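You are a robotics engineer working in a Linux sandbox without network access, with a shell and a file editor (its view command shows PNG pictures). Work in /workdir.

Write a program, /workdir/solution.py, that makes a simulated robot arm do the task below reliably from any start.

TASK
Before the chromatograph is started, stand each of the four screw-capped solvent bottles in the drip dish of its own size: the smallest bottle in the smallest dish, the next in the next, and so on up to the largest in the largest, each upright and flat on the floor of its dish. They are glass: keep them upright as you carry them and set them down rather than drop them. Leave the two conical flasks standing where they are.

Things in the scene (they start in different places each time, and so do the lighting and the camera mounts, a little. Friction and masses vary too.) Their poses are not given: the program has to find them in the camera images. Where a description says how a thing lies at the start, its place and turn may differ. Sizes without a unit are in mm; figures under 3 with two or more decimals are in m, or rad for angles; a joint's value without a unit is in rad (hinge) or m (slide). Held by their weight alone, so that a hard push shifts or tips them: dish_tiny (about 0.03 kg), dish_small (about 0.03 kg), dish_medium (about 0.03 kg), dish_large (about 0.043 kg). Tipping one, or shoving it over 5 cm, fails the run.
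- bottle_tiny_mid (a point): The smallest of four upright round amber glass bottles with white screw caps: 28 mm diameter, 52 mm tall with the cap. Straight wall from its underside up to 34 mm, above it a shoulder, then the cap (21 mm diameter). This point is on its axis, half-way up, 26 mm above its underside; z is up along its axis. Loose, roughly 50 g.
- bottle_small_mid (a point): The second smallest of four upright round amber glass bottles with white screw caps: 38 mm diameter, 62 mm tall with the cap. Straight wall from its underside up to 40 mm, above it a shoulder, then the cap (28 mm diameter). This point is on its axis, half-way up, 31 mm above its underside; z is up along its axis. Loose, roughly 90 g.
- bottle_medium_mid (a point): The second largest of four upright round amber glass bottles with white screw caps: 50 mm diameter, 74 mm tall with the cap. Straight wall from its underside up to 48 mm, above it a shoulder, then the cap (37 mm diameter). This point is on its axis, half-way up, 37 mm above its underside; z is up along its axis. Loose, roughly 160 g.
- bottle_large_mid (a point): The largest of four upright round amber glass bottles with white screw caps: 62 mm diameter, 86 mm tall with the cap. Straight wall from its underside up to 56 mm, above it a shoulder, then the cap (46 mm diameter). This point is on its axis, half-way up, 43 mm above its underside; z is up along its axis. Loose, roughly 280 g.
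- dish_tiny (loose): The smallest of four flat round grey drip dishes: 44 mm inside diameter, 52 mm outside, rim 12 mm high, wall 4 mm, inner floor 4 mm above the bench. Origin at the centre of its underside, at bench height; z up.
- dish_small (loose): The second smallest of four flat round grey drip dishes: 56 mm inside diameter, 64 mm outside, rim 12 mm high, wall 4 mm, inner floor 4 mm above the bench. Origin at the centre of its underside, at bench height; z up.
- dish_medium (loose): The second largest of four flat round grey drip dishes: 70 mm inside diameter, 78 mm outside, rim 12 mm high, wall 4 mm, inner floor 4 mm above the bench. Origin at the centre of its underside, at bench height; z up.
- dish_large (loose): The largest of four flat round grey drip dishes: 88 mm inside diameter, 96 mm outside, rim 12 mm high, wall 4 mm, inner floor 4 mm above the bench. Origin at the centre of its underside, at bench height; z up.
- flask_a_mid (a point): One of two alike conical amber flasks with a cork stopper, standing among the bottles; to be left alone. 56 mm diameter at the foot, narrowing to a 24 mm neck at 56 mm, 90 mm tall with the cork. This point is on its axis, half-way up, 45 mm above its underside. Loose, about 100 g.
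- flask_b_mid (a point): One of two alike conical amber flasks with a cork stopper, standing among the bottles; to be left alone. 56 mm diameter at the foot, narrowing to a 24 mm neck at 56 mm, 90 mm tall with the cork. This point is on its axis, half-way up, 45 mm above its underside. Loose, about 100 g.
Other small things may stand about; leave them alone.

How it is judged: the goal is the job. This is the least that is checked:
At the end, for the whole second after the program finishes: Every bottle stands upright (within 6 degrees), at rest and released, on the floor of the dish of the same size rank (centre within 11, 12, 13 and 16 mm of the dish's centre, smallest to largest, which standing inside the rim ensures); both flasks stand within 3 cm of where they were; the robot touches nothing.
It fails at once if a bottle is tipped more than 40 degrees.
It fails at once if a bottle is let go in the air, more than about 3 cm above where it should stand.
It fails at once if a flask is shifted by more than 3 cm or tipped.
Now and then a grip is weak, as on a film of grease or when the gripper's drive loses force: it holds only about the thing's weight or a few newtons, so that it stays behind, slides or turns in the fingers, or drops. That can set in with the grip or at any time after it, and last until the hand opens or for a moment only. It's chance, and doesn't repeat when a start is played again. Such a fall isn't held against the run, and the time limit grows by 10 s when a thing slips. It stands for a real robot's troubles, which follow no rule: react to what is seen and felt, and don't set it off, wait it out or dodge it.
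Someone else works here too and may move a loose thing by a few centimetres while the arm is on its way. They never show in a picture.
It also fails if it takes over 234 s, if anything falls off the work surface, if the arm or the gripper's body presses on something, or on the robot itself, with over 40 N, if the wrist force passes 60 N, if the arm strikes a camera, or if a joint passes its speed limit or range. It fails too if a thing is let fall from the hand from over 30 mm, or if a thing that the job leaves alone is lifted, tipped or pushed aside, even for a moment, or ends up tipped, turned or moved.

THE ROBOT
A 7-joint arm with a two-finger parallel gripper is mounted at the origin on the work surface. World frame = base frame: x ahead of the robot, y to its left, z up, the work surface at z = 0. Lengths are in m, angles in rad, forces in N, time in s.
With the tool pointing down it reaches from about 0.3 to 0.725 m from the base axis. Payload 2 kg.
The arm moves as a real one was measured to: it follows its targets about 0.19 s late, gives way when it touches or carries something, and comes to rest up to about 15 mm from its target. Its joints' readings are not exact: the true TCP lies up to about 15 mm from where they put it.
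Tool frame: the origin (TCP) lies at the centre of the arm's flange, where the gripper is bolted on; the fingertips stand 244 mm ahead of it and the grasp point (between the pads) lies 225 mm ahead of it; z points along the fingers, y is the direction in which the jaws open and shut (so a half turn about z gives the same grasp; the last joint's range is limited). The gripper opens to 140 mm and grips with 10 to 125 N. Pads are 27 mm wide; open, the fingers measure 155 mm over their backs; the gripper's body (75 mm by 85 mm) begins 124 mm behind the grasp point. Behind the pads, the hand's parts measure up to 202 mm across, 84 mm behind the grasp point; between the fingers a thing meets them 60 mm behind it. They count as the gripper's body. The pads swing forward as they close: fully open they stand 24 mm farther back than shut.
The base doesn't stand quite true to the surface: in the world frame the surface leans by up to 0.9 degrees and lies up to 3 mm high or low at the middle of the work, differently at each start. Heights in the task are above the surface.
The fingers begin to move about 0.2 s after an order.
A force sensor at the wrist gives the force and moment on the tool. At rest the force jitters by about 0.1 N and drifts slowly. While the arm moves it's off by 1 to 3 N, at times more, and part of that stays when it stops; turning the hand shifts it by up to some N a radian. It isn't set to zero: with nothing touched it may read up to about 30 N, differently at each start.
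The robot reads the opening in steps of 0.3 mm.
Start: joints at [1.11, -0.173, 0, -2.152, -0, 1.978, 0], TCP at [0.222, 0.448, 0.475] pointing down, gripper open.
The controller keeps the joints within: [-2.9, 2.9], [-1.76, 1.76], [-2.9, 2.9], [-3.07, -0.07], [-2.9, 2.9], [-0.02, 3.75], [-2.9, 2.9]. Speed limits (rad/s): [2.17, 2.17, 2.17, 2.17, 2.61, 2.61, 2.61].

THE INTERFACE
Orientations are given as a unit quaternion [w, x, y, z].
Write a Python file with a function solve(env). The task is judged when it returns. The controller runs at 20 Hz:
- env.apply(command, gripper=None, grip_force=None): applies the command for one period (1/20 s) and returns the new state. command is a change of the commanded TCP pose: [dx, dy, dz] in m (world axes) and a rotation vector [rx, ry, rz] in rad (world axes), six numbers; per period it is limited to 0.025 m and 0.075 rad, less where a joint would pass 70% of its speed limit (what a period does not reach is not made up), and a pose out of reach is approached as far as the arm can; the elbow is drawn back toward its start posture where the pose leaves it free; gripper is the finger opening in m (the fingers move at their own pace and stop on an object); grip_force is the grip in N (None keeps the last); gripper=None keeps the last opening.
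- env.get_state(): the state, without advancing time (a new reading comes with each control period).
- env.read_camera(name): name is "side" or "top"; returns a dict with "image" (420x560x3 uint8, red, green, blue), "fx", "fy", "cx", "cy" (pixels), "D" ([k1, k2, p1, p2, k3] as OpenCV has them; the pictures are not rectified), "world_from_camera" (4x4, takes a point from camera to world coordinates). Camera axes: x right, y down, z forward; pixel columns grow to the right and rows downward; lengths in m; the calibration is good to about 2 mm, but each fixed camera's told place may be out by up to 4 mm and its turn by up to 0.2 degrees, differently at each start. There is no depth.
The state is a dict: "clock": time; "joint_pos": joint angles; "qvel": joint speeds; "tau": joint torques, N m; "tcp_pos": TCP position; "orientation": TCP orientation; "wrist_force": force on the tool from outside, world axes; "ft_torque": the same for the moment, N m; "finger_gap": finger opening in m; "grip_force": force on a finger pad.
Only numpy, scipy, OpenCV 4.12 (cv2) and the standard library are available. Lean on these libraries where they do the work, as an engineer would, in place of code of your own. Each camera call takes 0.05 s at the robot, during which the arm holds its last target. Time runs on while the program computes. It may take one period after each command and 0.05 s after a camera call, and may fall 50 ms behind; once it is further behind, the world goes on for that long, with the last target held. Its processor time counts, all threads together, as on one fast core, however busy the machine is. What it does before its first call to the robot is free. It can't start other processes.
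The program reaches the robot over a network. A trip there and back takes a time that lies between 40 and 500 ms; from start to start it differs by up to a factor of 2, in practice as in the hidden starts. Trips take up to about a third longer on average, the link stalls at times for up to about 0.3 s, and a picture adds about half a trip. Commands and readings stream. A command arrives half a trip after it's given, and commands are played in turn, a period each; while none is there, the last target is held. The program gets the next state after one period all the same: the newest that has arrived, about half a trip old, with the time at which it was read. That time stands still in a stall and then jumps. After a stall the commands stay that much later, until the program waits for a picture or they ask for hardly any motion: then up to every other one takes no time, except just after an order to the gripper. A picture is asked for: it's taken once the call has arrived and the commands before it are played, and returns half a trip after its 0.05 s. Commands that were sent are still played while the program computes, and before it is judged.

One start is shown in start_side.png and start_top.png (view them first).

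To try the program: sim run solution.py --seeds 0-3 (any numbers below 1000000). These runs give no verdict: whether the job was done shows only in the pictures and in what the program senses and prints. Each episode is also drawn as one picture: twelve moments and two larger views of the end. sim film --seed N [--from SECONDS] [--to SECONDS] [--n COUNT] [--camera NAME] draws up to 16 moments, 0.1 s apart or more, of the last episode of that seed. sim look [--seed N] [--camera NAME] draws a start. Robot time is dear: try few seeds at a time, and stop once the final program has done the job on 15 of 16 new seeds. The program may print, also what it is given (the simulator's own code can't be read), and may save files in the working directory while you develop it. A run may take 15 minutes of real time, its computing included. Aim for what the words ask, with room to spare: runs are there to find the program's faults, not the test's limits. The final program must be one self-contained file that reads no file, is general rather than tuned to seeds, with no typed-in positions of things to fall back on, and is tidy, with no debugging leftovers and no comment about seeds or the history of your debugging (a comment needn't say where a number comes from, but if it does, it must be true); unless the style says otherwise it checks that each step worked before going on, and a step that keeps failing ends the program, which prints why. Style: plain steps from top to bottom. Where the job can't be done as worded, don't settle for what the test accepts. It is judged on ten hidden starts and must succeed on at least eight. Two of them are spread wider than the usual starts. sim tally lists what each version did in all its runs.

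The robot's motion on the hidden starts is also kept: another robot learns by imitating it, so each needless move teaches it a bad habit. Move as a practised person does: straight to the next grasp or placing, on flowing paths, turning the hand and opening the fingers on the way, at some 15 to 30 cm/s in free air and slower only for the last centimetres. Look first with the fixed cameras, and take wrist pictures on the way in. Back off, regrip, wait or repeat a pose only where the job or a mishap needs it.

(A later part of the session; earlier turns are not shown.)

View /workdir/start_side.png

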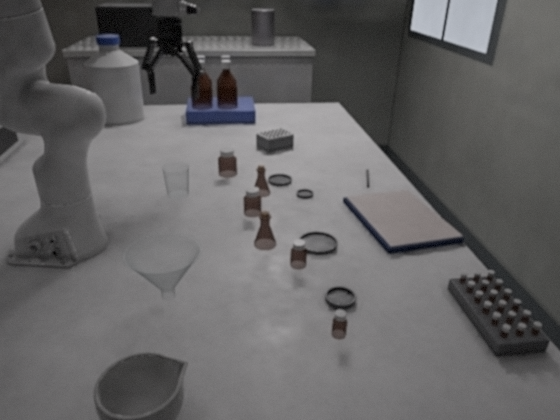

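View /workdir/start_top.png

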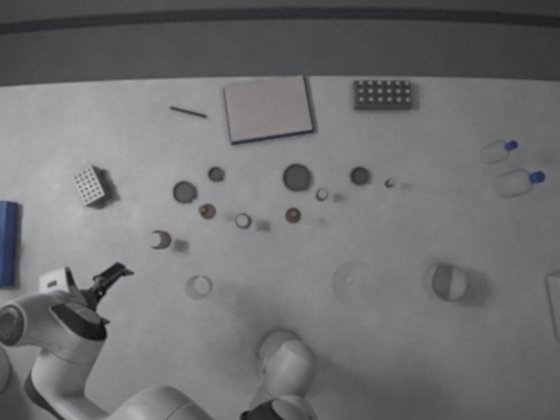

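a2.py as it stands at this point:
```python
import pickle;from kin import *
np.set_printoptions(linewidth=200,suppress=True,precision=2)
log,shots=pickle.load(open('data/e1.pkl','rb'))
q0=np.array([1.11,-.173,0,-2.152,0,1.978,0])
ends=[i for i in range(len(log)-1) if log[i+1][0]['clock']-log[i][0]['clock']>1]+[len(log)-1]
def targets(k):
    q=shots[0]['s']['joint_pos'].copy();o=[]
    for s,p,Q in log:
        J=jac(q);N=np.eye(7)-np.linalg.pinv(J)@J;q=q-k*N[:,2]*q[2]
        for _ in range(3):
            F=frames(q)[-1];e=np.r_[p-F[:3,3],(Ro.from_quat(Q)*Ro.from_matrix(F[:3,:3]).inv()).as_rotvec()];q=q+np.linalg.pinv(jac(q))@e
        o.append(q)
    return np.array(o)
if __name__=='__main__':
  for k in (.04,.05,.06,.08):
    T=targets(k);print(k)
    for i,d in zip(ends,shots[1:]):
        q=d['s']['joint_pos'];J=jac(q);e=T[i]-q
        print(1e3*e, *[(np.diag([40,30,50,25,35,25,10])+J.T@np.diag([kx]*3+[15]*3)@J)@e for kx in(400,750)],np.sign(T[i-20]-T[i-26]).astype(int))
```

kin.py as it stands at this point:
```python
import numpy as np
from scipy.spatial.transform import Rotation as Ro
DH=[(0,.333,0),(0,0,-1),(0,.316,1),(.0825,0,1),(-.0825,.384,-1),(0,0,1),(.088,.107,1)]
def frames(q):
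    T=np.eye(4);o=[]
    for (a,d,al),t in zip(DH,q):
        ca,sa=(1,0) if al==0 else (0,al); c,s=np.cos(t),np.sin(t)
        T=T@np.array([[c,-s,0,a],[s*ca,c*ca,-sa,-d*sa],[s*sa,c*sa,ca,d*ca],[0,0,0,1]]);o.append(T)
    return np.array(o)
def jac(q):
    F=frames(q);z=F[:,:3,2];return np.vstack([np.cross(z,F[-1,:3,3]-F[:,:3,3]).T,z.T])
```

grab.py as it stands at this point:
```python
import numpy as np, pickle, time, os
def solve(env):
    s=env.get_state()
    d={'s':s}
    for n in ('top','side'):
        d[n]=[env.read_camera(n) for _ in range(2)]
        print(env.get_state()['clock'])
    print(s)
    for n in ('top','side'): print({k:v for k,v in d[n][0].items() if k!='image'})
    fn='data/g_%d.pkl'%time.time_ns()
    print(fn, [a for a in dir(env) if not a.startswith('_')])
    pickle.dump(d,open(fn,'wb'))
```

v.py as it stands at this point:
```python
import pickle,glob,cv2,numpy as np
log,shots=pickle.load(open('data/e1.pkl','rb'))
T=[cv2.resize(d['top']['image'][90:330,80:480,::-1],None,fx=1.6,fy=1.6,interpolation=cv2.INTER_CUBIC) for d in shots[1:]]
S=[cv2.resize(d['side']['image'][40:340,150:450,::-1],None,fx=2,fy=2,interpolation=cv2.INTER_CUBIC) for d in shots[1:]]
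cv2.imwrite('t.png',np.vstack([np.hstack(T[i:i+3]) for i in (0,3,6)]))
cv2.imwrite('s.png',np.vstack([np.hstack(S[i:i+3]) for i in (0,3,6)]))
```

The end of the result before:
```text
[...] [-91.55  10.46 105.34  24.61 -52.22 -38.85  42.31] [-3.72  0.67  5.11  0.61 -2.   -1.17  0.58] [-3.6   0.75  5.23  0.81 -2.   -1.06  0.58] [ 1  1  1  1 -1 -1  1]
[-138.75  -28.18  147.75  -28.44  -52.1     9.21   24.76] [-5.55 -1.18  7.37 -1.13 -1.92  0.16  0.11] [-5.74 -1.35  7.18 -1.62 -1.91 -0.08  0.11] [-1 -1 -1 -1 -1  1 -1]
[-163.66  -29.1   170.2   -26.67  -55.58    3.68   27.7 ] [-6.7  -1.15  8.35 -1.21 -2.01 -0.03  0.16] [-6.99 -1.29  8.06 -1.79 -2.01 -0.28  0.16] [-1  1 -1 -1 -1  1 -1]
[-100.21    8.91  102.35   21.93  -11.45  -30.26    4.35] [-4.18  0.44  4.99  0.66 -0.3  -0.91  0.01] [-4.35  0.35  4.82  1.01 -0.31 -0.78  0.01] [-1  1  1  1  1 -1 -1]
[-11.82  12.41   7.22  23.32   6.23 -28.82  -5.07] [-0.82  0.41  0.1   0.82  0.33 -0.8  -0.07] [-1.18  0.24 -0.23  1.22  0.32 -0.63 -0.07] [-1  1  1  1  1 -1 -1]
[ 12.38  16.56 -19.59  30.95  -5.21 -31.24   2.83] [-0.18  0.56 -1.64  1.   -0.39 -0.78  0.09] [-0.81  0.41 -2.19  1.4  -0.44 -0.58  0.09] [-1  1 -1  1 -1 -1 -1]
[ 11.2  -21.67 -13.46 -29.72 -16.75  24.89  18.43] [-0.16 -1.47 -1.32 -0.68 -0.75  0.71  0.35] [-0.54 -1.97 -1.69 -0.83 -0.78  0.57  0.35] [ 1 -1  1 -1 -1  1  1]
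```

```bash
cd /workdir; cat > a3.py <<'E'
from a2 import *
from scipy.optimize import least_squares
from functools import lru_cache
RM=[Ro.from_quat(Q).as_matrix() for _,_,Q in log]
@lru_cache(None)
def targets(w):
    w=np.array(w);q=shots[0]['s']['joint_pos'].copy();o=[]
    for (s,p,Q),R in zip(log,RM):
        for it in range(2):
            J=jac(q);P=np.linalg.pinv(J);F=frames(q)[-1];E=R@F[:3,:3].T
            e=np.r_[p-F[:3,3],.5*(E[2,1]-E[1,2]),.5*(E[0,2]-E[2,0]),.5*(E[1,0]-E[0,1])]
            q=q+P@e+(it==0)*(np.eye(7)-P@J)@(w*(q0-q))
        o.append(q)
    return np.array(o),np.array([jac(q) for q in o])
Q=np.array([l[0]['joint_pos'] for l in log]);C=np.array([l[0]['clock'] for l in log])
def sim(x,show=False):
    T,Js=targets(tuple(x[:7]));fp,fn,kd=x[7:14],x[14:21],x[21:28];kx,kr,dl=x[28:31]
    q=shots[0]['s']['joint_pos'].copy();r=[];a=0
    for b,d in zip(ends,shots[1:]):
        tr=[]
        for i in list(range(a,b+1))+[b]*10:
            J=Js[max(i-3,0)];K=np.diag([40,30,50,25,35,25,10])+J.T@np.diag([kx*100]*3+[kr*10]*3)@J
            D=np.diag(kd)+J.T@np.diag([x[31]*10]*3+[x[32]]*3)@J+.025*K;t=K@(T[i]-q);v=np.zeros(7)
            for _ in range(5):
                for j in range(7):
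                    u=t[j]-D[j]@v+D[j,j]*v[j];v[j]=(u-min(max(u,-fn[j]),fp[j]))/D[j,j]
            q=q+.05*v;tr.append(q)
        tr=np.array(tr);n=b+1-a;tt=C[a:b+1]-np.mean(C[a:b+1]-.05*np.arange(n))-dl
        m=np.array([np.interp(tt,.05*np.arange(len(tr)),tr[:,j]) for j in range(7)]).T
        r+=[.25*(m-Q[a:b+1]).ravel(),2*(q-d['s']['joint_pos'])];a=b+1
        if show:print(1e3*(q-d['s']['joint_pos']),1e3*Js[b]@(q-d['s']['joint_pos']))
    return 1e3*np.concatenate(r)
x=np.r_[0,0,.03,0,.0,0,0,[.4]*14,4,6,5,5,3,2,1,4,1.5,.5,3.7,2]
r=least_squares(sim,x,loss='soft_l1',diff_step=None,max_nfev=25,x_scale=np.r_[[.01]*7,[.2]*14,[1]*7,1,.3,.03,1,.5]);x=r.x
np.set_printoptions(precision=3);print(x[:7],x[7:14],x[14:21],x[21:28],x[28:],r.cost,sep='\n');np.set_printoptions(precision=1);sim(x,1)
E
time OMP_NUM_THREADS=1 python3 a3.py
```

```text
[-0.    -0.001  0.037 -0.049  0.037  0.036 -0.   ]
[0.757 0.484 0.689 0.87  0.989 0.688 0.349]
[0.499 2.12  0.543 0.704 0.87  0.933 0.222]
[3.883 6.359 1.411 4.543 1.826 0.697 0.82 ]
[5.966 1.934 0.679 4.153 1.484]
1373.658153553858
[ 1.3 -1.3  0.4 -0.7 -0.4  0.1 -0.7] [-0.7  0.7  0.5  0.3 -0.7  2.7]
[ 0.7 -0.6  0.1 -0.1 -1.2  0.1  3.5] [-0.1  0.5  0.3 -0.7 -0.8 -1.9]
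[-1.4 -0.2 -1.8 -0.3  0.3  1.5  1.4] [ 0.8 -1.7  0.1  0.5 -1.8 -4.2]
[ 0.6  0.3  0.4 -0.4  0.1 -1.8  0.9] [-0.4  0.4 -0.5 -0.8  1.8 -0.6]
[ 0.1 -0.4 -0.  -0.8  0.5 -2.7 -0.1] [-0.5 -0.1 -0.4 -0.2  2.8 -1.3]
[-1.3  0.4 -0.3  0.5  1.4  0.7 -1.4] [-0.  -0.9  0.   0.8 -1.  -1. ]
[-1.1 -0.3 -1.4  0.3  1.1 -0.2 -0.3] [-0.5 -1.3  0.3  0.3 -0.6 -2.7]
[-1.1  2.3 -2.9  3.5  0.1  0.2  1.1] [-0.9 -2.4  0.  -1.9  0.2 -4.8]
[-5.2  2.6 -0.   2.1  0.3  0.2 -1.3] [-1.3 -3.  -0.6  0.4  0.1 -4.1]

real	1m4.633s
user	1m3.892s
sys	0m0.181s
```

```bash
cd /workdir; cat > grab.py <<'E'
import pickle, time
def solve(env):
    d={n:[env.read_camera(n)] for n in ('top','side')}; d['s']=env.get_state()
    fn='data/g_%d.pkl'%time.time_ns()
    print(fn,d['s']['clock'])
    pickle.dump(d,open(fn,'wb'))
E
sim run grab.py --seeds 4-23 | grep data/ | tr '\n' ' '
cat > v.py <<'E'
import pickle,cv2;from kin import *
log,shots=pickle.load(open('data/e1.pkl','rb'))
o=[]
for i in (1,3,5,9):
    d=shots[i];c=d['side'];F=frames(d['s']['joint_pos'])[-1];W=np.linalg.inv(c['world_from_camera'])@F
    y,z=np.meshgrid(np.arange(-360,360)/3e3,np.arange(0,810)/3e3)
    P=np.c_[0*y.ravel(),y.ravel(),z.ravel()]@W[:3,:3].T+W[:3,3]
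    u=P[:,:2]/P[:,2:];u=u*(1+c['D'][0]*(u**2).sum(1))[:,None]*c['fx']+[c['cx'],c['cy']]
    im=cv2.remap(c['image'][...,::-1].copy(),u.reshape(*y.shape,2).astype('f4'),None,cv2.INTER_CUBIC);im=(255*(im/160).clip(0,1)**.7).astype('u1')
    for k in range(0,810,60):cv2.line(im,(0,k),(720,k),(0,200,0));cv2.putText(im,str(k//3),(0,k),0,.5,(0,0,255))
    for k in range(0,720,60):cv2.line(im,(k,0),(k,810),(0,200,0))
    o.append(im)
cv2.imwrite('s.png',np.vstack([np.hstack(o[:2]),np.hstack(o[2:])]))
E
python3 v.py
```

View /workdir/s.png

```text
    data/g_1799215147908448672.pkl 1.075     data/g_1799215146463161731.pkl 0.9583     data/g_1799215147641697619.pkl 0.8917     data/g_1799215148662441319.pkl 1.1167     data/g_1799215154082758830.pkl 1.0417     data/g_1799215156491805464.pkl 1.375     data/g_1799215155930651555.pkl 1.1833     data/g_1799215156862959253.pkl 1.3833     data/g_1799215161913031486.pkl 1.0417     data/g_1799215164015602559.pkl 0.975     data/g_1799215165635891659.pkl 1.3583     data/g_1799215166057276578.pkl 1.3917     data/g_1799215170484348714.pkl 1.35     data/g_1799215173037096195.pkl 0.9833     data/g_1799215174761261910.pkl 1.2667     data/g_1799215174328649008.pkl 1.375     data/g_1799215179081226150.pkl 0.975     data/g_1799215181695552288.pkl 1.3667     data/g_1799215182612945557.pkl 1.0417     data/g_1799215182991080521.pkl 1.375
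```

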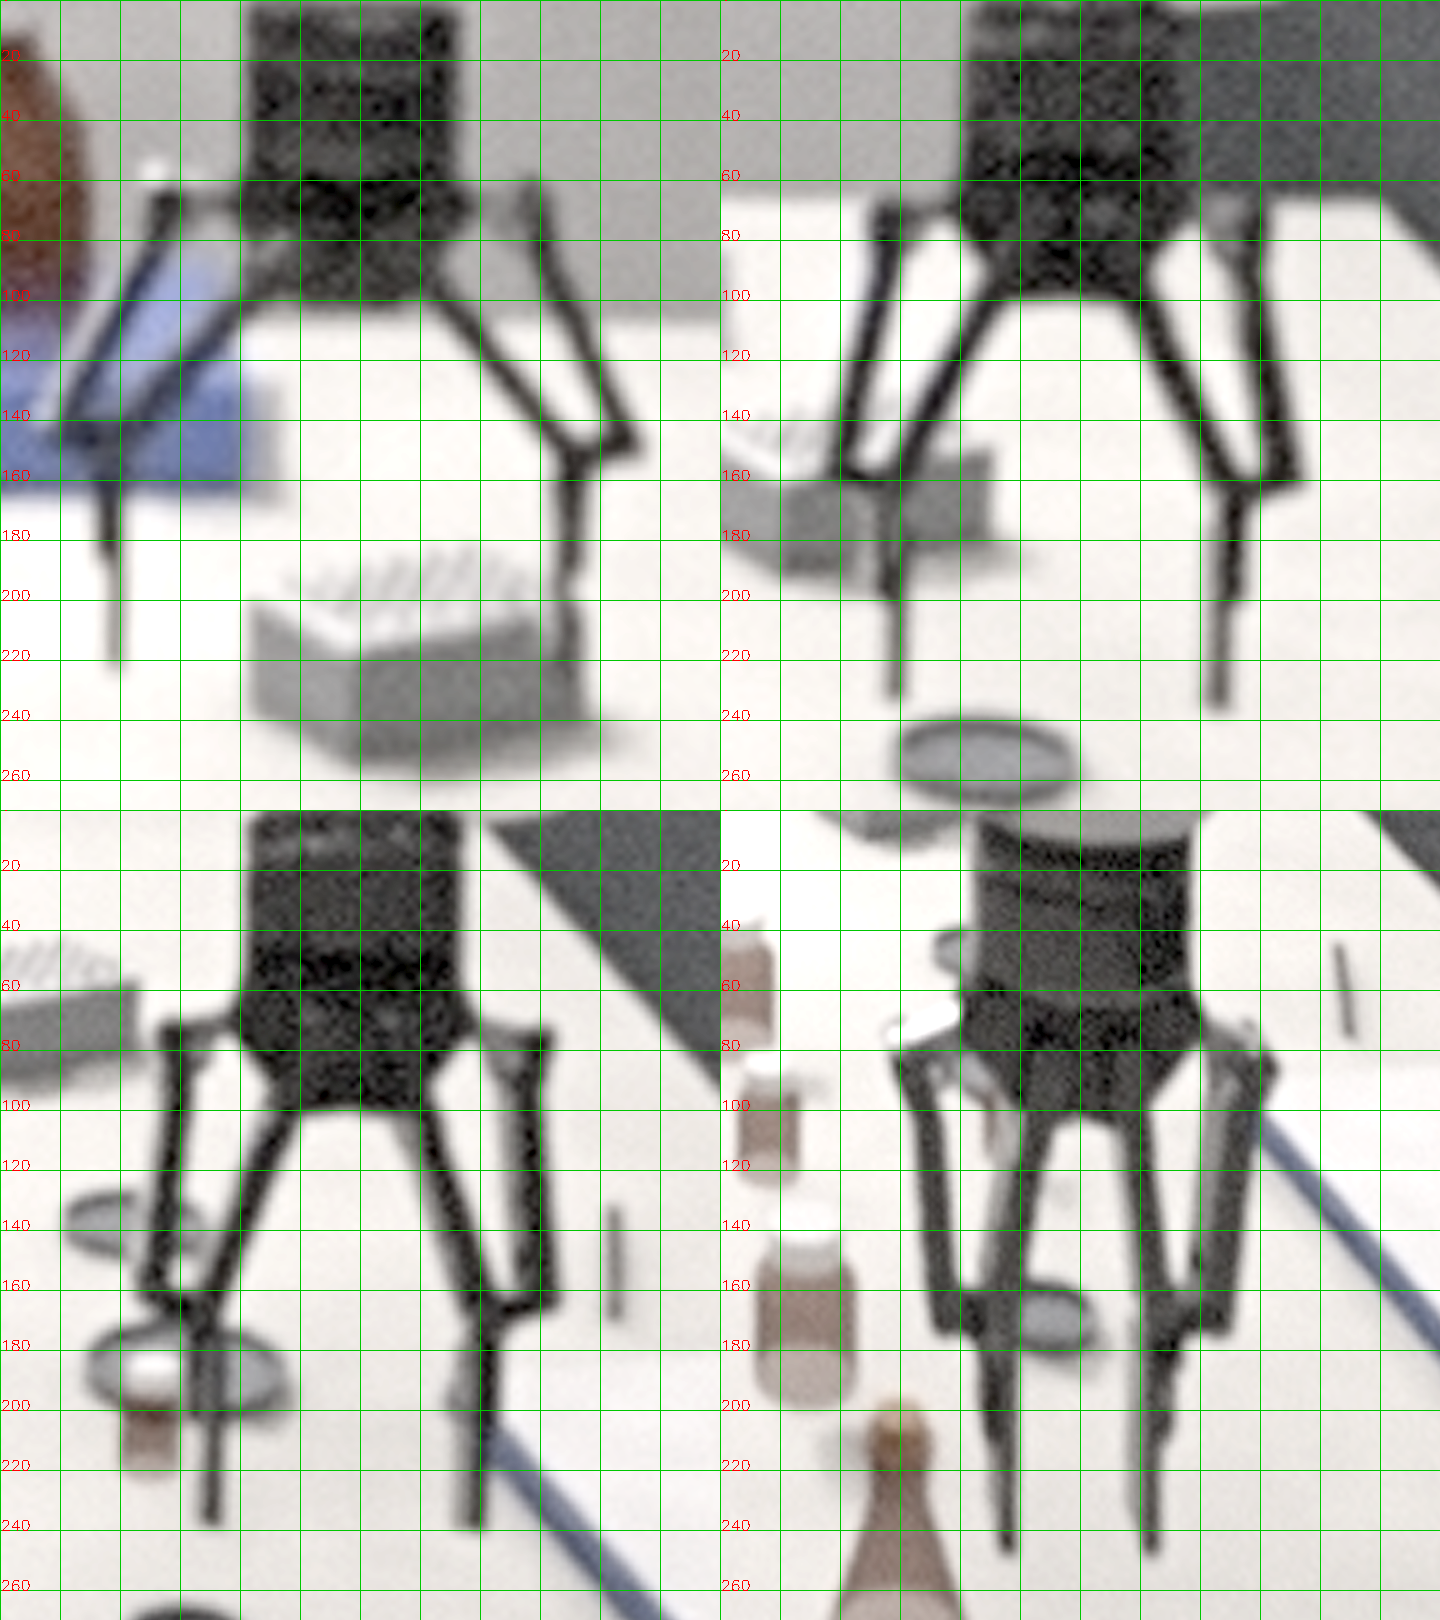

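```bash
cd /workdir; cat > p1.py <<'E'
"""Stand four solvent bottles in the drip dishes of their size.

The steps are in solve(), at the end.  Things and fingers are found by matching
drawn shapes with the pictures, and one Kalman filter turns the matches into the
places of the things and the errors of the cameras, the bench and the joints.
The hand leans sideways, so that the top camera sees past the arm.
"""
import itertools
from collections import namedtuple

import cv2
import numpy as np
from scipy.interpolate import BSpline
from scipy.ndimage import uniform_filter1d
from scipy.optimize import approx_fprime, least_squares
from scipy.spatial.transform import Rotation

cv2.setNumThreads(1)

# ------------------------------------------------------------------ the things

Bottle = namedtuple("Bottle", "radius height wall cap dish")
BOTTLES = {
    "large bottle": Bottle(0.031, 0.086, 0.056, 0.0230, "large dish"),
    "medium bottle": Bottle(0.025, 0.074, 0.048, 0.0185, "medium dish"),
    "small bottle": Bottle(0.019, 0.062, 0.040, 0.0140, "small dish"),
    "tiny bottle": Bottle(0.014, 0.052, 0.034, 0.0105, "tiny dish"),
}
DISHES = {"large dish": 0.048, "medium dish": 0.039, "small dish": 0.032, "tiny dish": 0.026}
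FLASKS = ("first flask", "second flask")
RIM, FLOOR, DISH_WALL = 0.012, 0.004, 0.004
# Outer radius and height of every thing.
SIZE = {**{name: (b.radius, b.height) for name, b in BOTTLES.items()},
        **{name: (radius, RIM) for name, radius in DISHES.items()},
        **{name: (0.028, 0.090) for name in FLASKS}}
UP = np.array([0.0, 0.0, 1.0])


class Failure(Exception):
    """A step keeps failing."""


# ------------------------------------------------------------------- the robot

# Modified Denavit-Hartenberg rows: a, d, alpha in quarter turns.
LINKS = [(0, 0.333, 0), (0, 0, -1), (0, 0.316, 1), (0.0825, 0, 1),
         (-0.0825, 0.384, -1), (0, 0, 1), (0.088, 0.107, 1)]
PINCH = np.array([0.0, 0.0, 0.232])     # the tool point that is put on a bottle's axis


def frames(q):
    """The seven link frames; the last is the tool's."""
    pose, out = np.eye(4), []
    for (a, d, sa), c, s in zip(LINKS, np.cos(q), np.sin(q)):
        ca = 1 - abs(sa)
        pose = pose @ np.array([[c, -s, 0, a], [s * ca, c * ca, -sa, -d * sa],
                                [s * sa, c * sa, ca, d * ca], [0, 0, 0, 1]])
        out.append(pose)
    return np.array(out)


def transform(pose, points):
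    return points @ pose[:3, :3].T + pose[:3, 3]


def turn(rotation_vector):
    return cv2.Rodrigues(np.asarray(rotation_vector, float))[0]


def turn_between(start, end):
    return Rotation.from_matrix(end @ start.T).as_rotvec()


# ---------------------------------------------------------------------- shapes
# A shape is a list of convex parts (corner points, paint), drawn in order.
# Colours are relative to the bench: brightness, redness, yellowness.

TO_COLOUR = np.float32([[1 / 3, 1 / 3, 1 / 3], [3, -3, 0], [0, 1.5, -1.5]])
BENCH = np.float32([1, 0, 0])
PAINT = {"amber": (0.48, 0.42, 0.06), "foot": (0.66, 0.36, 0.03), "cork": (0.70, 0.60, 0.18),
         "cap": (0.90, 0.05, 0), "cap top": (1.12, 0.03, 0), "dish wall": (0.30, 0, 0),
         "rim": (0.58, 0, 0), "floor": (0.64, 0, 0), "pad": (0.30, 0, 0), "link": (0.22, 0, 0),
         "arm": (1, 0, 0)}
CIRCLE = np.array([[np.cos(a), np.sin(a), 0] for a in np.arange(24) * np.pi / 12])
BALL = np.array([p / np.linalg.norm(p) for p in itertools.product((-1, 0, 1), repeat=3) if any(p)])
# Pairs of balls (link, centre, radius) whose hulls cover the arm.
ARM_HULLS = [((1, (0, 0, 0), 0.11), (2, (0.04, 0.03, 0), 0.10)),
             ((3, (0, 0, 0), 0.125), (4, (0, 0, -0.24), 0.07)),
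             ((4, (0, 0.02, -0.22), 0.06), (4, (0, 0.085, -0.04), 0.05)),
             ((4, (0, 0.075, 0), 0.062), (4, (0, 0, 0), 0.062)),
             ((5, (0, 0, 0), 0.062), (5, (0.088, 0.045, 0), 0.055)),
             ((5, (0.088, 0.045, 0), 0.055), (6, (0, 0, -0.02), 0.055)),
             ((6, (0, 0, -0.02), 0.05), (6, (0, 0, 0.045), 0.047)),
             ((6, (0, 0, -0.025), 0.03), (6, (0.045, 0.045, -0.025), 0.035))]


def lathe(*rings):
    return np.vstack([CIRCLE * radius + UP * z for radius, z in rings])


def thing_shape(name, foot, tilt=np.eye(3)):
    """A thing with the centre of its underside at `foot`."""
    radius, height = SIZE[name]
    if name in BOTTLES:
        wall, cap, neck = BOTTLES[name].wall, BOTTLES[name].cap, 0.8 * height
        parts = [(lathe((radius, 0), (radius, wall), (0.9 * cap, neck)), "amber"),
                 (lathe((0.95 * radius, 0)), "foot"),
                 (lathe((cap, neck), (cap, height)), "cap"), (lathe((cap, height)), "cap top")]
    elif name in DISHES:
        inner = radius - DISH_WALL
        parts = [(lathe((radius, 0), (radius, RIM)), "dish wall"), (lathe((radius, RIM)), "rim"),
                 (lathe((inner, RIM)), "dish wall"), (lathe((inner, FLOOR)), "floor")]
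    else:
        parts = [(lathe((radius, 0), (0.012, 0.056)), "amber"), (lathe((0.027, 0)), "foot"),
                 (lathe((0.012, 0.056), (0.012, 0.078)), "amber"),
                 (lathe((0.011, 0.078), (0.012, height)), "cork")]
    return [(points @ tilt.T + foot, paint) for points, paint in parts]


def finger_bars(gap):
    """One finger as bars in the tool's y-z plane: ends, thickness, width, paint."""
    y = gap / 2
    swing = np.arcsin((y - 0.005) / 0.1)
    tip = 0.144 + 0.1 * np.cos(swing)
    elbow = (G[0] + G[2] * np.cos(G[3] * 30 - swing), G[1] + G[2] * np.sin(G[3] * 30 - swing))
    return [((y + G[4], tip - 0.065), (y + G[4], tip), G[5], G[22], "pad"),
            ((y + G[6], tip - 0.075), (y + G[6], tip - G[7]), G[8], G[9], "link"),
            ((y + 0.005, tip - G[10]), (y + G[11], tip - G[12]), G[13], 0.027, "link"),
            ((G[14], 0.068), (y + G[15], tip - 0.075), G[16], G[17], "link"),
            (elbow, (y + G[18], tip - 0.078), G[19], G[20], "link"),
            ((0.03, 0.062), elbow, 0.01, 0.025, "link"),
            ((0, 0.05), (0, G[21]), 0.056, 0.045, "link"),
            ((0, 0), (0, 0.07), 0.072, 0.06, "link")]
G=np.array([30.6,61,35,27,3.5,7,7,36,9,20,73,27,77,10,12.7,7,8,35,23,10,27,93,27])/1e3


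def hand_shape(tool, gap):
    parts = []
    for start, end, thickness, width, paint in finger_bars(gap):
        dy, dz = np.subtract(end, start)
        across = np.array([dz, -dy]) * thickness / 2 / np.hypot(dy, dz)
        corners = np.array([[x, *(point + shift)] for x in (-width / 2, width / 2)
                            for point in (start, end) for shift in (across, -across)])
        parts += [(transform(tool, corners * (1, side, 1)), paint) for side in (1, -1)]
    return parts


def arm_shape(q):
    links = frames(q)
    return [(np.vstack([transform(links[link], BALL * radius + centre)
                        for link, centre, radius in pair]), "arm") for pair in ARM_HULLS]


# ---------------------------------------------------------------- the estimate

# Slots of the estimate.  A camera has a shift, a turn and a zoom; the bench a height
# and two slopes; PLAY is what the joint offsets leave unexplained in one pose of the
# arm; HELD is the carried bottle's foot in the tool frame.
CAMERA = {"top": slice(0, 7), "side": slice(7, 14)}
SURFACE, JOINTS, PLAY, HELD = slice(14, 17), slice(17, 24), slice(24, 27), slice(27, 30)
PLACE = {name: slice(30 + 2 * i, 32 + 2 * i) for i, name in enumerate(SIZE)}
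SPREAD = np.r_[([0.0025] * 3 + [0.0025] * 3 + [0.002]) * 2, 0.002, 0.008, 0.008,
               [0.006] * 7, [0.001] * 6, [0.02] * 20]


def on_bench(x, xy):
    height = x[SURFACE][0] + (xy - np.array([0.5, 0])) @ x[SURFACE][1:]
    return np.concatenate([xy, np.expand_dims(height, -1)], axis=-1)


def true_tool(x, q):
    tool = frames(q + x[JOINTS])[-1]
    tool[:3, 3] += x[PLAY]
    return tool


class Scene:
    """What is known of the bench, with its uncertainty."""

    def __init__(self):
        self.x = np.zeros(len(SPREAD))
        self.cov = np.diag(SPREAD ** 2)
        self.standing = {}          # name -> height of its underside above the bench
        self.held = None
        self.held_tilt = np.eye(3)  # the carried bottle's axes in the tool frame
        self.backdrop = {}          # camera -> its picture without the things and the robot

    def foot(self, name, x=None):
        x = self.x if x is None else x
        return on_bench(x, x[PLACE[name]]) + UP * self.standing[name]

    def reset(self, slot, value, spread):
        self.x[slot] = value
        self.cov[slot, :] = self.cov[:, slot] = 0
        self.cov[slot, slot] = np.eye(slot.stop - slot.start) * np.square(spread)

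    def put(self, name, xy, spread=0.02, level=0.0):
        self.standing[name] = level
        self.reset(PLACE[name], xy, spread)

    def doubt(self, quantity):
        """The largest standard deviation of a vector that depends on the estimate."""
        slope = approx_fprime(self.x, quantity, 1e-6)
        return np.sqrt(np.linalg.eigvalsh(slope @ self.cov @ slope.T)[-1])

    def update(self, predict, measured, noise):
        """Take in a measurement, unless it is implausible."""
        slope = np.atleast_2d(approx_fprime(self.x, predict, 1e-6))
        miss = measured - predict(self.x)
        weight = np.linalg.inv(slope @ self.cov @ slope.T + noise)
        DBG('    upd', miss.round(4), np.sqrt(np.diag(noise)).round(4), 'chi2 %.1f' % (miss @ weight @ miss))
        if miss @ weight @ miss > 25:
            return False
        gain = self.cov @ slope.T @ weight
        self.x += gain @ miss
        self.cov -= gain @ slope @ self.cov
        self.cov = (self.cov + self.cov.T) / 2
        return True


# -------------------------------------------------------------------- pictures

BORDER = 120    # pictures are padded by this many pixels


def blur(image, sigma):
    return cv2.GaussianBlur(image, (0, 0), sigma)


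def grow(mask, size=3):
    return cv2.dilate(mask, np.ones((size, size), np.uint8))


class Picture:
    """One camera picture, in colours relative to the bare bench."""

    def __init__(self, scene, camera, shot, state):
        self.scene, self.camera, self.shot = scene, camera, shot
        self.q, self.gap = state["joint_pos"], state["finger_gap"]
        image = shot["image"].astype(np.float32) + 1
        small = cv2.resize(shot["image"], None, fx=0.25, fy=0.25, interpolation=cv2.INTER_AREA)
        light = cv2.medianBlur(small, 21).astype(np.float32) + 1
        small = small.astype(np.float32) + 1
        for sigma in (4, 2.5, 2):
            bare = (np.abs(small / light - 1).max(axis=2) < 0.1).astype(np.float32)
            bare = cv2.merge([bare] * 3)
            light = (blur(bare * small, sigma) + 0.01 * light) / (blur(bare, sigma) + 0.01)
        colour = cv2.transform(image / cv2.resize(light, image.shape[1::-1]), TO_COLOUR)
        self.colour = cv2.copyMakeBorder(colour, *[BORDER] * 4, cv2.BORDER_CONSTANT)
        self.frame = np.pad(np.ones(image.shape[:2], np.float32), BORDER)

    def project(self, points, x=None):
        error = (self.scene.x if x is None else x)[CAMERA[self.camera]]
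        shot, zoom = self.shot, 1 + error[6]
        pose = shot["world_from_camera"]
        local = (points - pose[:3, 3] - error[:3]) @ turn(error[3:6]) @ pose[:3, :3]
        local[..., 2] = np.maximum(local[..., 2], 0.7 * np.hypot(local[..., 0], local[..., 1]))
        matrix = np.array([[shot["fx"] * zoom, 0, shot["cx"] + BORDER],
                           [0, shot["fy"] * zoom, shot["cy"] + BORDER], [0, 0, 1]])
        pixels = cv2.projectPoints(local.reshape(-1, 3), np.zeros(3), np.zeros(3), matrix, shot["D"])[0]
        return pixels.reshape(*local.shape[:-1], 2)

    def window(self, low, high):
        """The rows and columns between two pixels, kept within the padded picture."""
        limit = np.array(self.frame.shape[::-1])
        low = np.clip(np.floor(low), 0, limit - 2).astype(int)
        high = np.clip(np.ceil(high), low + 2, limit).astype(int)
        return slice(low[1], high[1]), slice(low[0], high[0])

    def draw(self, shape, margin=3, fine=4):
        """A shape's window, the share each paint has in its pixels, and the paints' colours."""
        pixels = self.project(np.vstack([points for points, _ in shape]))
        rows, columns = window = self.window(pixels.min(0) - margin, pixels.max(0) + margin + 1)
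        height, width = self.frame[window].shape
        pixels = ((pixels - (columns.start, rows.start) + 0.5) * fine - 0.5) * 16
        outlines = np.split(np.int32(pixels.round()), np.cumsum([len(p) for p, _ in shape]))
        labels = np.zeros((height * fine, width * fine), np.uint8)
        paints = list(dict.fromkeys(paint for _, paint in shape))
        tables = np.zeros((len(paints), 256), np.uint8)
        for label, (outline, (_, paint)) in enumerate(zip(outlines, shape), 1):
            drawn = cv2.fillConvexPoly(labels.copy(), cv2.convexHull(outline), label, shift=4)
            # A dish's floor shows only through the opening drawn before it.
            labels = np.where(labels == label - 1, drawn, labels) if paint == "floor" else drawn
            tables[paints.index(paint), label] = 255
        layers = [cv2.resize(cv2.LUT(labels, table), (width, height), interpolation=cv2.INTER_AREA)
                  for table in tables]
        layers = np.dstack([blur(np.float32(layer) / 255, BL[0]) for layer in layers])
        return window, layers, np.float32([PAINT[paint] for paint in paints])

    def shape_of(self, name):
        """The present shape of a thing or of the hand, and a point of it as the estimate has it."""
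        scene = self.scene
        if name in scene.standing:
            return (thing_shape(name, scene.foot(name)),
                    lambda x: scene.foot(name, x) + UP * SIZE[name][1] / 3)
        tool = true_tool(scene.x, self.q)
        if name == "hand":
            return hand_shape(tool, self.gap), lambda x: transform(true_tool(x, self.q), 0.8 * PINCH)
        return (thing_shape(name, transform(tool, scene.x[HELD]), tool[:3, :3] @ scene.held_tilt),
                lambda x: transform(true_tool(x, self.q), x[HELD]))

    def surroundings(self, name):
        """The picture as it should be without `name`, and the trust each pixel deserves."""
        scene = self.scene
        behind = scene.backdrop.get(self.camera, self.frame[..., None] * BENCH).copy()
        trust = self.frame * np.where(np.abs(behind[..., 0] - 1) > 0.2, np.float32(0.3), 1)
        names = [*scene.standing, "hand"] + [scene.held] * bool(scene.held)
        shapes = {other: self.shape_of(other) for other in names}
        eye = self.shot["world_from_camera"][:3, 3]
        depth = {other: np.linalg.norm(point(scene.x) - eye) + 0.05 * (other in DISHES)
                 for other, (_, point) in shapes.items()}
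        for other in sorted(set(names) - {name}, key=depth.get, reverse=True):
            window, layers, colours = self.draw(shapes[other][0], fine=2)
            cover = layers.sum(axis=2)
            behind[window] = behind[window] * (1 - cover[..., None]) + layers @ colours
            hides = depth[other] < depth.get(name, np.inf) + 0.02
            trust[window] *= 1 - (1.0 if hides else 0.8) * np.minimum(4 * cover, 1)
        window, layers, _ = self.draw(arm_shape(self.q + scene.x[JOINTS]), fine=1)
        trust[window] *= layers[..., 0] < 0.02
        return behind, trust

    def score(self, shape, anchor, places, behind, trust):
        """Move a shape from `anchor` to each place: how much of the picture it explains
        there, and how much it would if it truly stood there."""
        (rows, columns), layers, colours = self.draw(shape)
        stamp = layers @ (colours - BENCH)
        corners = self.project(places) - self.project(anchor) + (columns.start, rows.start)
        window = self.window(corners.min(0), corners.max(0) + stamp.shape[1::-1] + 1)
        if np.any(np.less(trust[window].shape, stamp.shape[:2])):
            return np.zeros((2, len(places)))
        seen = (self.colour[window] - behind[window]) * trust[window][..., None]
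        common = cv2.matchTemplate(seen, stamp, cv2.TM_CCORR)
        ideal = cv2.matchTemplate(trust[window], np.square(stamp).sum(axis=2), cv2.TM_CCORR)
        where = np.float32(corners - (window[1].start, window[0].start))[None]
        return np.vstack([cv2.remap(table, where, None, cv2.INTER_LINEAR)
                          for table in (2 * common - ideal, ideal)])

    def measure(self, name, reach=3):
        """Fit a shape to the picture, finer than a pixel, and improve the estimate with it."""
        shape, point = self.shape_of(name)
        behind, trust = self.surroundings(name)
        window, layers, colours = self.draw(shape, margin=reach + 3, fine=6)
        seen, behind, trust = self.colour[window], behind[window], trust[window]
        cover = layers.sum(axis=2)
        if (cover * trust).sum() < min(0.2 * cover.sum(), 60):
            DBG('    hidden', self.camera, name)
            return False

        def shifted(image, shift):
            return cv2.warpAffine(image, np.c_[np.eye(2), shift], cover.shape[::-1])

        stamp = (layers @ (colours - BENCH))[reach:-reach, reach:-reach]
        match = (2 * cv2.matchTemplate((seen - behind) * trust[..., None], stamp, cv2.TM_CCORR)
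                 - cv2.matchTemplate(trust, np.square(stamp).sum(axis=2), cv2.TM_CCORR))
        start = np.array(cv2.minMaxLoc(match)[3], float) - reach
        used = (grow(shifted(cover, start), 5) > 0.1) & (trust > 0.02)
        if used.sum() < 20:
            return False
        weight, prior = np.sqrt(trust[used])[:, None], np.eye(len(colours))
        seen, behind = seen[used], behind[used]

        def misfit(shift):
            """What is left over once the paints are given the colours that suit best."""
            shares = shifted(layers, shift)[used]
            rest = weight * (seen - (1 - shares.sum(axis=1, keepdims=True)) * behind)
            shares = weight * shares
            best = np.linalg.solve(shares.T @ shares + 2 * prior, shares.T @ rest + 2 * colours)
            LAST[:] = [best]  #DBG
            return ((rest - shares @ best) * (1, 0.4, 0.4)).ravel()

        def slope(shift):
            return np.column_stack([2 * (misfit(shift + d) - misfit(shift - d)) for d in np.eye(2) / 4])

        fit = least_squares(misfit, start, slope, loss="soft_l1", f_scale=0.08, max_nfev=7)
        variance = 3 * np.mean(fit.fun ** 2)
        noise = 6 * variance * np.linalg.inv(fit.jac.T @ fit.jac + 1e-6 * np.eye(2)) + 0.2 ** 2 * np.eye(2)
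        LAST.append(fit)  #DBG
        DBG('    fit', self.camera, name, 'rms %.3f' % np.sqrt(variance), 'vis %.2f' % ((cover * trust).sum() / cover.sum()), end='')
        pixel = self.project(point(self.scene.x)) + fit.x
        return self.scene.update(lambda x: self.project(point(x), x), pixel, noise)

    def keep_as_backdrop(self):
        _, trust = self.surroundings(None)
        covered = grow(np.float32(trust < 0.9), 5) > 0
        self.scene.backdrop[self.camera] = np.where(covered[..., None], BENCH, self.colour)


# -------------------------------------------------------------- finding things

Match = namedtuple("Match", "gain ideal xy")
# Centres of squares that together cover the bench within the arm's reach.
TILE = 0.08
TILES = [np.array([x, y]) for x in np.arange(0.36, 0.75, 2 * TILE) for y in np.arange(-0.48, 0.5, 2 * TILE)
         if np.hypot(x, y) < 0.8]


def best_match(scene, views, name, centre, reach, step):
    """Where a thing best explains the pictures within a square about `centre`."""
    steps = np.arange(-reach, reach + step / 2, step)
    grid = centre + np.stack(np.meshgrid(steps, steps), axis=-1).reshape(-1, 2)
    foot = on_bench(scene.x, centre) + UP * scene.standing.get(name, 0)
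    shape, anchor = thing_shape(name, foot), foot + UP * SIZE[name][1] / 3
    places = np.c_[grid, np.full(len(grid), anchor[2])]
    gain, ideal = sum(VIEW_WEIGHT[picture.camera] * picture.score(shape, anchor, places, *around)
                      for picture, around in views)
    best = np.argmax(gain)
    return Match(gain[best], ideal[best], grid[best])
VIEW_WEIGHT = {"top": 2.0, "side": 1.0}


def find_anywhere(scene, pictures, name):
    """Search the whole bench for a thing."""
    scene.standing.pop(name, None)
    views = [(picture, picture.surroundings(name)) for picture in pictures]
    rough = sorted((best_match(scene, views, name, tile, TILE, 0.005) for tile in TILES),
                   key=lambda match: -match.gain)
    match = max((best_match(scene, views, name, m.xy, 0.01, 0.002) for m in rough[:4]),
                key=lambda match: match.gain)
    DBG('  find', name, match.xy.round(3), 'q %.2f gain %.1f' % (match.gain / (match.ideal+1e-9), match.gain), [round(float(m.gain), 1) for m in rough if np.linalg.norm(m.xy-match.xy)>.03][:2])
    if match.gain < max(0.25 * match.ideal, 3):
        return False
    scene.put(name, match.xy, 0.005)
    return any([picture.measure(name) for picture in pictures])


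def survey(scene, pictures):
    """Find everything, the most striking things first so that they are not mistaken for others."""
    for name in ("large dish", "large bottle", "medium dish", *FLASKS, "medium bottle",
                 "small dish", "tiny dish", "small bottle", "tiny bottle"):
        if not find_anywhere(scene, pictures, name):
            raise Failure(f"the {name} is not to be seen")
    for picture in pictures:
        picture.keep_as_backdrop()
BL=[0.9]
LAST=[]  #DBG
DBG=print
E
cat > t1.py <<'E'
import p1,pickle,glob,time,sys;from p1 import *
def outline(pic,img):
    for n in [*pic.scene.standing,'hand','arm']+[pic.scene.held]*bool(pic.scene.held):
        sh=arm_shape(pic.q) if n=='arm' else pic.shape_of(n)[0]
        for P,_ in sh:
            u=(pic.project(P)-BORDER+.5)*2-.5
            if n in('hand','arm') or _ in('amber','dish wall'):cv2.polylines(img,[cv2.convexHull(np.int32(u*16))],True,(0,255,0),1,cv2.LINE_AA,4)
        if n in SIZE:cv2.putText(img,n[0]+n.split()[1][0],tuple(np.int32(u.max(0))),0,.5,(0,0,255))
    return img
if __name__=='__main__':
  O=[]
  for i,f in enumerate(sorted(glob.glob('data/g_*'))):
    d=pickle.load(open(f,'rb'));sc=Scene();t=time.process_time();print('==',i)
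    P=[Picture(sc,c,d[c][0],d['s']) for c in('top','side')]
    try:survey(sc,P)
    except Failure as e:print('FAIL',e)
    print('T',time.process_time()-t,sc.x[SURFACE].round(4))
    a,b=[outline(p,cv2.resize(p.shot['image'][...,::-1],None,fx=2,fy=2)) for p in P]
    O.append(np.hstack([np.rot90(a[290:520,260:860],-1),b[200:800,390:790]]))
  for k in range(0,len(O)-7,8):cv2.imwrite('o%d.png'%(k//8),np.vstack([np.hstack(O[k:k+4]),np.hstack(O[k+4:k+8])]))
E
OMP_NUM_THREADS=1 python3 t1.py > log; head -34 log; grep -E "FAIL|^T" log; grep find log | awk '{print}' | sort -k2,3 | grep -E "tiny b|flask|large b" | cut -c1-90
```

```text
== 0
  find large dish [ 0.65 -0.06] q 1.05 gain 359.6 [219.4, 188.1]
    fit top large dish rms 0.053 vis 1.00    upd [ 0.5566 -0.5389] [0.2167 0.2188] chi2 0.2
    fit side large dish rms 0.063 vis 1.00    upd [-0.9124  0.1209] [0.2295 0.2151] chi2 0.2
  find large bottle [ 0.558 -0.449] q 0.88 gain 438.3 [70.1, 66.1]
    fit top large bottle rms 0.038 vis 1.00    upd [-0.416  -0.1324] [0.2157 0.2097] chi2 0.1
    fit side large bottle rms 0.127 vis 1.00    upd [0.0697 0.3962] [0.2703 0.2901] chi2 0.0
  find medium dish [ 0.596 -0.357] q 1.23 gain 283.5 [132.2, 112.9]
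    fit top medium dish rms 0.046 vis 1.00    upd [-0.5072  0.1861] [0.2176 0.2186] chi2 0.1
    fit side medium dish rms 0.064 vis 0.47    upd [0.6355 0.8537] [0.2189 0.2217] chi2 4.1
  find first flask [0.367 0.375] q 0.67 gain 171.0 [159.7, 12.4]
    fit top first flask rms 0.040 vis 1.00    upd [-0.3726 -0.0318] [0.2188 0.2182] chi2 0.0
    fit side first flask rms 0.075 vis 1.00    upd [-0.0986 -0.3051] [0.2363 0.2995] chi2 0.1
  find second flask [0.467 0.345] q 0.65 gain 164.2 [13.4, -0.5]
    fit top second flask rms 0.043 vis 1.00    upd [-0.1661 -0.1996] [0.2231 0.2216] chi2 0.0
    fit side second flask rms 0.085 vis 1.00    upd [-0.3704 -0.3323] [0.2478 0.3214] chi2 1.4
  find medium bottle [0.558 0.152] q 0.79 gain 130.7 [54.5, -0.0]
    fit top medium bottle rms 0.032 vis 1.00    upd [ 0.2296 -0.253 ] [0.2103 0.214 ] chi2 0.0
    fit side medium bottle rms 0.063 vis 1.00    upd [-0.3289 -0.402 ] [0.2476 0.2547] chi2 2.1
  find small dish [0.492 0.238] q 1.08 gain 154.0 [103.1, 57.7]
    fit top small dish rms 0.049 vis 1.00    upd [-0.0541  0.1526] [0.2265 0.2224] chi2 0.0
    fit side small dish rms 0.041 vis 1.00    upd [ 0.2837 -0.074 ] [0.2234 0.2146] chi2 0.6
  find tiny dish [0.585 0.025] q 1.02 gain 118.2 [86.9, 69.2]
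    fit top tiny dish rms 0.056 vis 1.00    upd [-0.5768 -0.4236] [0.2366 0.236 ] chi2 0.2
    fit side tiny dish rms 0.227 vis 1.00    upd [-0.7229  0.476 ] [0.6303 0.5276] chi2 1.7
  find small bottle [ 0.477 -0.325] q 0.83 gain 141.8 [21.8, -0.0]
    fit top small bottle rms 0.034 vis 1.00    upd [ 0.2764 -0.0728] [0.2272 0.218 ] chi2 0.0
    fit side small bottle rms 0.067 vis 1.00    upd [-0.018   0.1437] [0.2414 0.2634] chi2 0.1
  find tiny bottle [ 0.562 -0.045] q 0.76 gain 41.9 [13.4, 0.0]
    fit top tiny bottle rms 0.029 vis 1.00    upd [0.4859 0.21  ] [0.2227 0.2244] chi2 0.1
    fit side tiny bottle rms 0.062 vis 0.69    upd [-0.0966 -0.7555] [0.2615 0.2799] chi2 4.8
T 2.536405683 [ 0.0005 -0.0019  0.0052]
== 1
  find large dish [0.588 0.213] q 0.98 gain 284.7 [133.6, 132.4]
T 2.536405683 [ 0.0005 -0.0019  0.0052]
T 2.5527878530000003 [-0.0001 -0.0085  0.0081]
T 2.508693987 [-0.0004 -0.0156  0.0009]
T 2.6720009509999993 [-0.0003  0.0104 -0.0012]
T 2.6526171890000008 [-0.0005 -0.0025  0.0097]
T 2.7396103309999997 [ 0.0007 -0.0152 -0.0012]
T 2.777168926999998 [ 0.0002 -0.0104 -0.0043]
T 2.6933668599999976 [0.0001 0.0015 0.0062]
T 2.6462468450000003 [ 0.0002 -0.0007  0.0024]
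FAIL the second flask is not to be seen
T 1.1101334230000006 [ 0.0008 -0.0176  0.0055]
FAIL the tiny bottle is not to be seen
T 2.412256381999999 [-0.     -0.0153 -0.0042]
T 2.463437343999999 [ 0.0003 -0.0021 -0.0039]
T 2.716106031999999 [ 0.0011 -0.0033 -0.0119]
T 2.5491265230000053 [ 0.0002 -0.0116  0.0036]
T 2.263095520999997 [-0.0001 -0.0016 -0.0072]
T 2.081959248000004 [-0.0008 -0.0021  0.01  ]
T 2.526638128000002 [ 0.0007 -0.0098 -0.0096]
T 2.7201420630000044 [ 0.0002 -0.0047  0.0059]
T 2.7328841029999964 [-0.0005  0.0065  0.0098]
T 2.701697805000002 [0.0011 0.0017 0.0003]
T 2.5390291359999964 [ 0.0004  0.009  -0.0106]
T 2.7874067520000025 [ 0.0003 -0.0194 -0.0086]
T 2.5219679819999996 [ 0.0006 -0.0156 -0.006 ]
T 2.5798533689999985 [ 0.0007 -0.0059 -0.0094]
  find first flask [ 0.367 -0.21 ] q 0.77 gain 302.9 [178.4, 176.3]
  find first flask [ 0.4  -0.18] q 0.57 gain 221.5 [106.0, 24.9]
  find first flask [ 0.425 -0.215] q 0.89 gain 346.7 [249.1, 140.1]
  find first flask [ 0.43 -0.11] q 0.72 gain 237.2 [151.4, 85.8]
  find first flask [ 0.437 -0.079] q 0.44 gain 122.8 [82.3, -9.5]
  find first flask [ 0.44  -0.255] q 0.62 gain 250.7 [117.2, -0.0]
  find first flask [ 0.44 -0.08] q 0.75 gain 242.2 [148.9, 119.0]
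  find first flask [ 0.442 -0.115] q 0.60 gain 138.8 [118.6, 116.6]
  find first flask [ 0.442 -0.255] q 0.48 gain 198.2 [74.4, 41.1]
  find first flask [ 0.443 -0.392] q 0.80 gain 394.3 [262.8, 81.8]
  find first flask [ 0.445 -0.055] q 0.64 gain 208.5 [116.9, 116.6]
  find first flask [ 0.453 -0.41 ] q 0.33 gain 169.1 [109.7, 108.8]
  find first flask [ 0.455 -0.185] q 0.68 gain 236.0 [139.9, 2.1]
  find first flask [ 0.465 -0.395] q 0.52 gain 265.9 [217.1, -0.1]
  find first flask [ 0.505 -0.375] q 0.45 gain 218.4 [69.2, 60.7]
  find first flask [0.335 0.245] q 0.65 gain 168.3 [108.1, 94.5]
  find first flask [0.367 0.375] q 0.67 gain 171.0 [159.7, 12.4]
  find first flask [0.41  0.052] q 0.39 gain 115.6 [107.5, -0.0]
  find first flask [0.41  0.192] q 0.38 gain 98.3 [71.4, 20.5]
  find first flask [0.415 0.074] q 0.43 gain 121.8 [118.7, 40.2]
  find first flask [0.42 0.09] q 0.61 gain 173.5 [114.2, 0.8]
  find first flask [0.438 0.24 ] q 0.33 gain 85.6 [61.9, 18.1]
  find first flask [0.47  0.268] q 0.47 gain 122.6 [116.1, 76.3]
  find first flask [0.515 0.095] q 0.58 gain 164.2 [19.3, -0.0]
  find large bottle [ 0.375 -0.298] q 0.72 gain 295.9 [108.3, 98.2]
  find large bottle [ 0.378 -0.185] q 0.49 gain 164.2 [72.2, 32.1]
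  find large bottle [ 0.41 -0.23] q 0.73 gain 271.5 [52.6, 52.5]
  find large bottle [ 0.415 -0.254] q 0.46 gain 166.2 [37.4, 22.9]
  find large bottle [ 0.417 -0.385] q 0.49 gain 223.5 [11.6, 2.5]
  find large bottle [ 0.44  -0.051] q 0.77 gain 225.0 [72.2, 62.4]
  find large bottle [ 0.452 -0.198] q 0.68 gain 239.7 [36.7, 27.4]
  find large bottle [ 0.477 -0.385] q 0.43 gain 193.2 [0.5, -0.1]
  find large bottle [ 0.498 -0.005] q 0.45 gain 124.8 [51.7, 39.5]
  find large bottle [ 0.505 -0.07 ] q 0.81 gain 235.6 [57.2, 28.7]
  find large bottle [ 0.53  -0.414] q 0.79 gain 361.4 [61.3, 60.8]
  find large bottle [ 0.543 -0.452] q 0.73 gain 372.4 [89.2, 68.0]
  find large bottle [ 0.547 -0.112] q 0.50 gain 160.2 [79.9, 38.5]
  find large bottle [ 0.558 -0.449] q 0.88 gain 438.3 [70.1, 66.1]
  find large bottle [0.337 0.27 ] q 0.69 gain 164.1 [69.8, 53.1]
  find large bottle [0.385 0.262] q 0.40 gain 95.3 [38.0, 8.7]
  find large bottle [0.403 0.265] q 0.47 gain 112.9 [67.7, 39.4]
  find large bottle [0.415 0.285] q 0.73 gain 167.4 [111.2, 56.3]
  find large bottle [0.435 0.375] q 0.86 gain 197.4 [142.6, 109.6]
  find large bottle [0.44 0.06] q 0.51 gain 128.4 [-14.6, -20.8]
  find large bottle [0.445 0.04 ] q 0.47 gain 123.5 [17.0, 13.8]
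  find large bottle [0.51 0.05] q 0.60 gain 163.3 [56.8, 16.2]
  find large bottle [0.538 0.392] q 0.41 gain 94.6 [62.9, 35.9]
  find large bottle [0.555 0.44 ] q 0.85 gain 195.8 [111.5, 105.1]
  find second flask [ 0.38 -0.05] q 0.82 gain 265.2 [17.0, -0.3]
  find second flask [ 0.457 -0.24 ] q 0.13 gain 50.9 [-2.2, -2.4]
  find second flask [ 0.458 -0.232] q 0.54 gain 216.4 [-0.1, -19.6]
  find second flask [ 0.483 -0.01 ] q 0.36 gain 110.7 [-0.0, -3.1]
  find second flask [0.397 0.1  ] q 0.87 gain 252.1 [50.1, 0.0]
  find second flask [0.403 0.375] q 0.44 gain 111.9 [-0.1, -1.5]
  find second flask [0.41  0.234] q 0.49 gain 127.4 [-0.0, -6.3]
  find second flask [0.425 0.235] q 0.73 gain 191.6 [14.4, -0.0]
  find second flask [0.432 0.185] q 0.34 gain 67.6 [0.7, -12.0]
  find second flask [0.432 0.386] q 0.33 gain 81.6 [-0.7, -11.8]
  find second flask [0.434 0.395] q 0.32 gain 77.3 [-1.0, -9.8]
  find second flask [0.435 0.17 ] q 0.56 gain 148.2 [5.4, -0.1]
  find second flask [0.435 0.4  ] q 0.51 gain 127.2 [-0.0, -1.2]
  find second flask [0.438 0.096] q 0.41 gain 113.6 [0.2, -0.1]
  find second flask [0.45 0.35] q 0.64 gain 156.7 [0.0, -5.1]
  find second flask [0.46  0.365] q 0.54 gain 121.5 [2.0, -0.0]
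  find second flask [0.46  0.417] q 0.30 gain 74.1 [-0.1, -0.9]
  find second flask [0.463 0.275] q 0.57 gain 144.4 [0.0, -1.2]
  find second flask [0.467 0.345] q 0.65 gain 164.2 [13.4, -0.5]
  find second flask [0.473 0.093] q 0.48 gain 106.6 [-1.7, -48.7]
  find second flask [0.478 0.357] q 0.33 gain 83.8 [1.6, 0.5]
  find second flask [0.48 0.21] q 0.53 gain 141.2 [20.7, 0.0]
  find second flask [0.493 0.083] q 0.53 gain 107.7 [0.0, -1.0]
  find second flask [0.505 0.26 ] q 0.48 gain 119.4 [1.9, -1.1]
  find tiny bottle [ 0.36  -0.435] q 0.64 gain 81.2 [0.2, 0.0]
  find tiny bottle [ 0.392 -0.307] q 0.40 gain 38.4 [7.4, 7.4]
  find tiny bottle [ 0.432 -0.019] q 0.51 gain 32.5 [0.7, 0.0]
  find tiny bottle [ 0.443 -0.05 ] q 0.57 gain 37.2 [11.4, 7.2]
  find tiny bottle [ 0.447 -0.29 ] q 0.42 gain 42.0 [7.3, 0.6]
  find tiny bottle [ 0.448 -0.356] q 0.38 gain 39.3 [0.7, 0.1]
  find tiny bottle [ 0.465 -0.26 ] q 0.68 gain 62.5 [18.8, 8.3]
  find tiny bottle [ 0.49  -0.414] q 0.68 gain 81.2 [14.2, 11.8]
  find tiny bottle [ 0.495 -0.37 ] q 0.58 gain 68.2 [19.2, 18.9]
  find tiny bottle [ 0.5  -0.25] q 0.84 gain 75.0 [0.0, 0.0]
  find tiny bottle [ 0.533 -0.135] q 0.78 gain 60.0 [0.0, -0.0]
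  find tiny bottle [ 0.542 -0.26 ] q 0.41 gain 38.1 [0.4, 0.3]
  find tiny bottle [ 0.562 -0.045] q 0.76 gain 41.9 [13.4, 0.0]
  find tiny bottle [ 0.768 -0.115] q 0.09 gain 7.0 [5.5, 0.1]
  find tiny bottle [0.375 0.26 ] q 0.28 gain 15.2 [13.6, 11.1]
  find tiny bottle [0.383 0.472] q 0.34 gain 17.5 [5.1, 0.0]
  find tiny bottle [0.428 0.165] q 0.76 gain 41.0 [2.3, 0.0]
  find tiny bottle [0.46  0.405] q 0.37 gain 11.3 [4.5, 1.0]
  find tiny bottle [0.46  0.408] q 0.39 gain 17.4 [12.0, 11.1]
  find tiny bottle [0.465 0.264] q 0.48 gain 23.1 [5.7, 1.6]
  find tiny bottle [0.475 0.285] q 0.42 gain 21.9 [5.6, 0.1]
  find tiny bottle [0.535 0.09 ] q 0.73 gain 40.8 [7.9, 7.5]
  find tiny bottle [0.558 0.127] q 0.35 gain 12.3 [2.6, 0.1]
```

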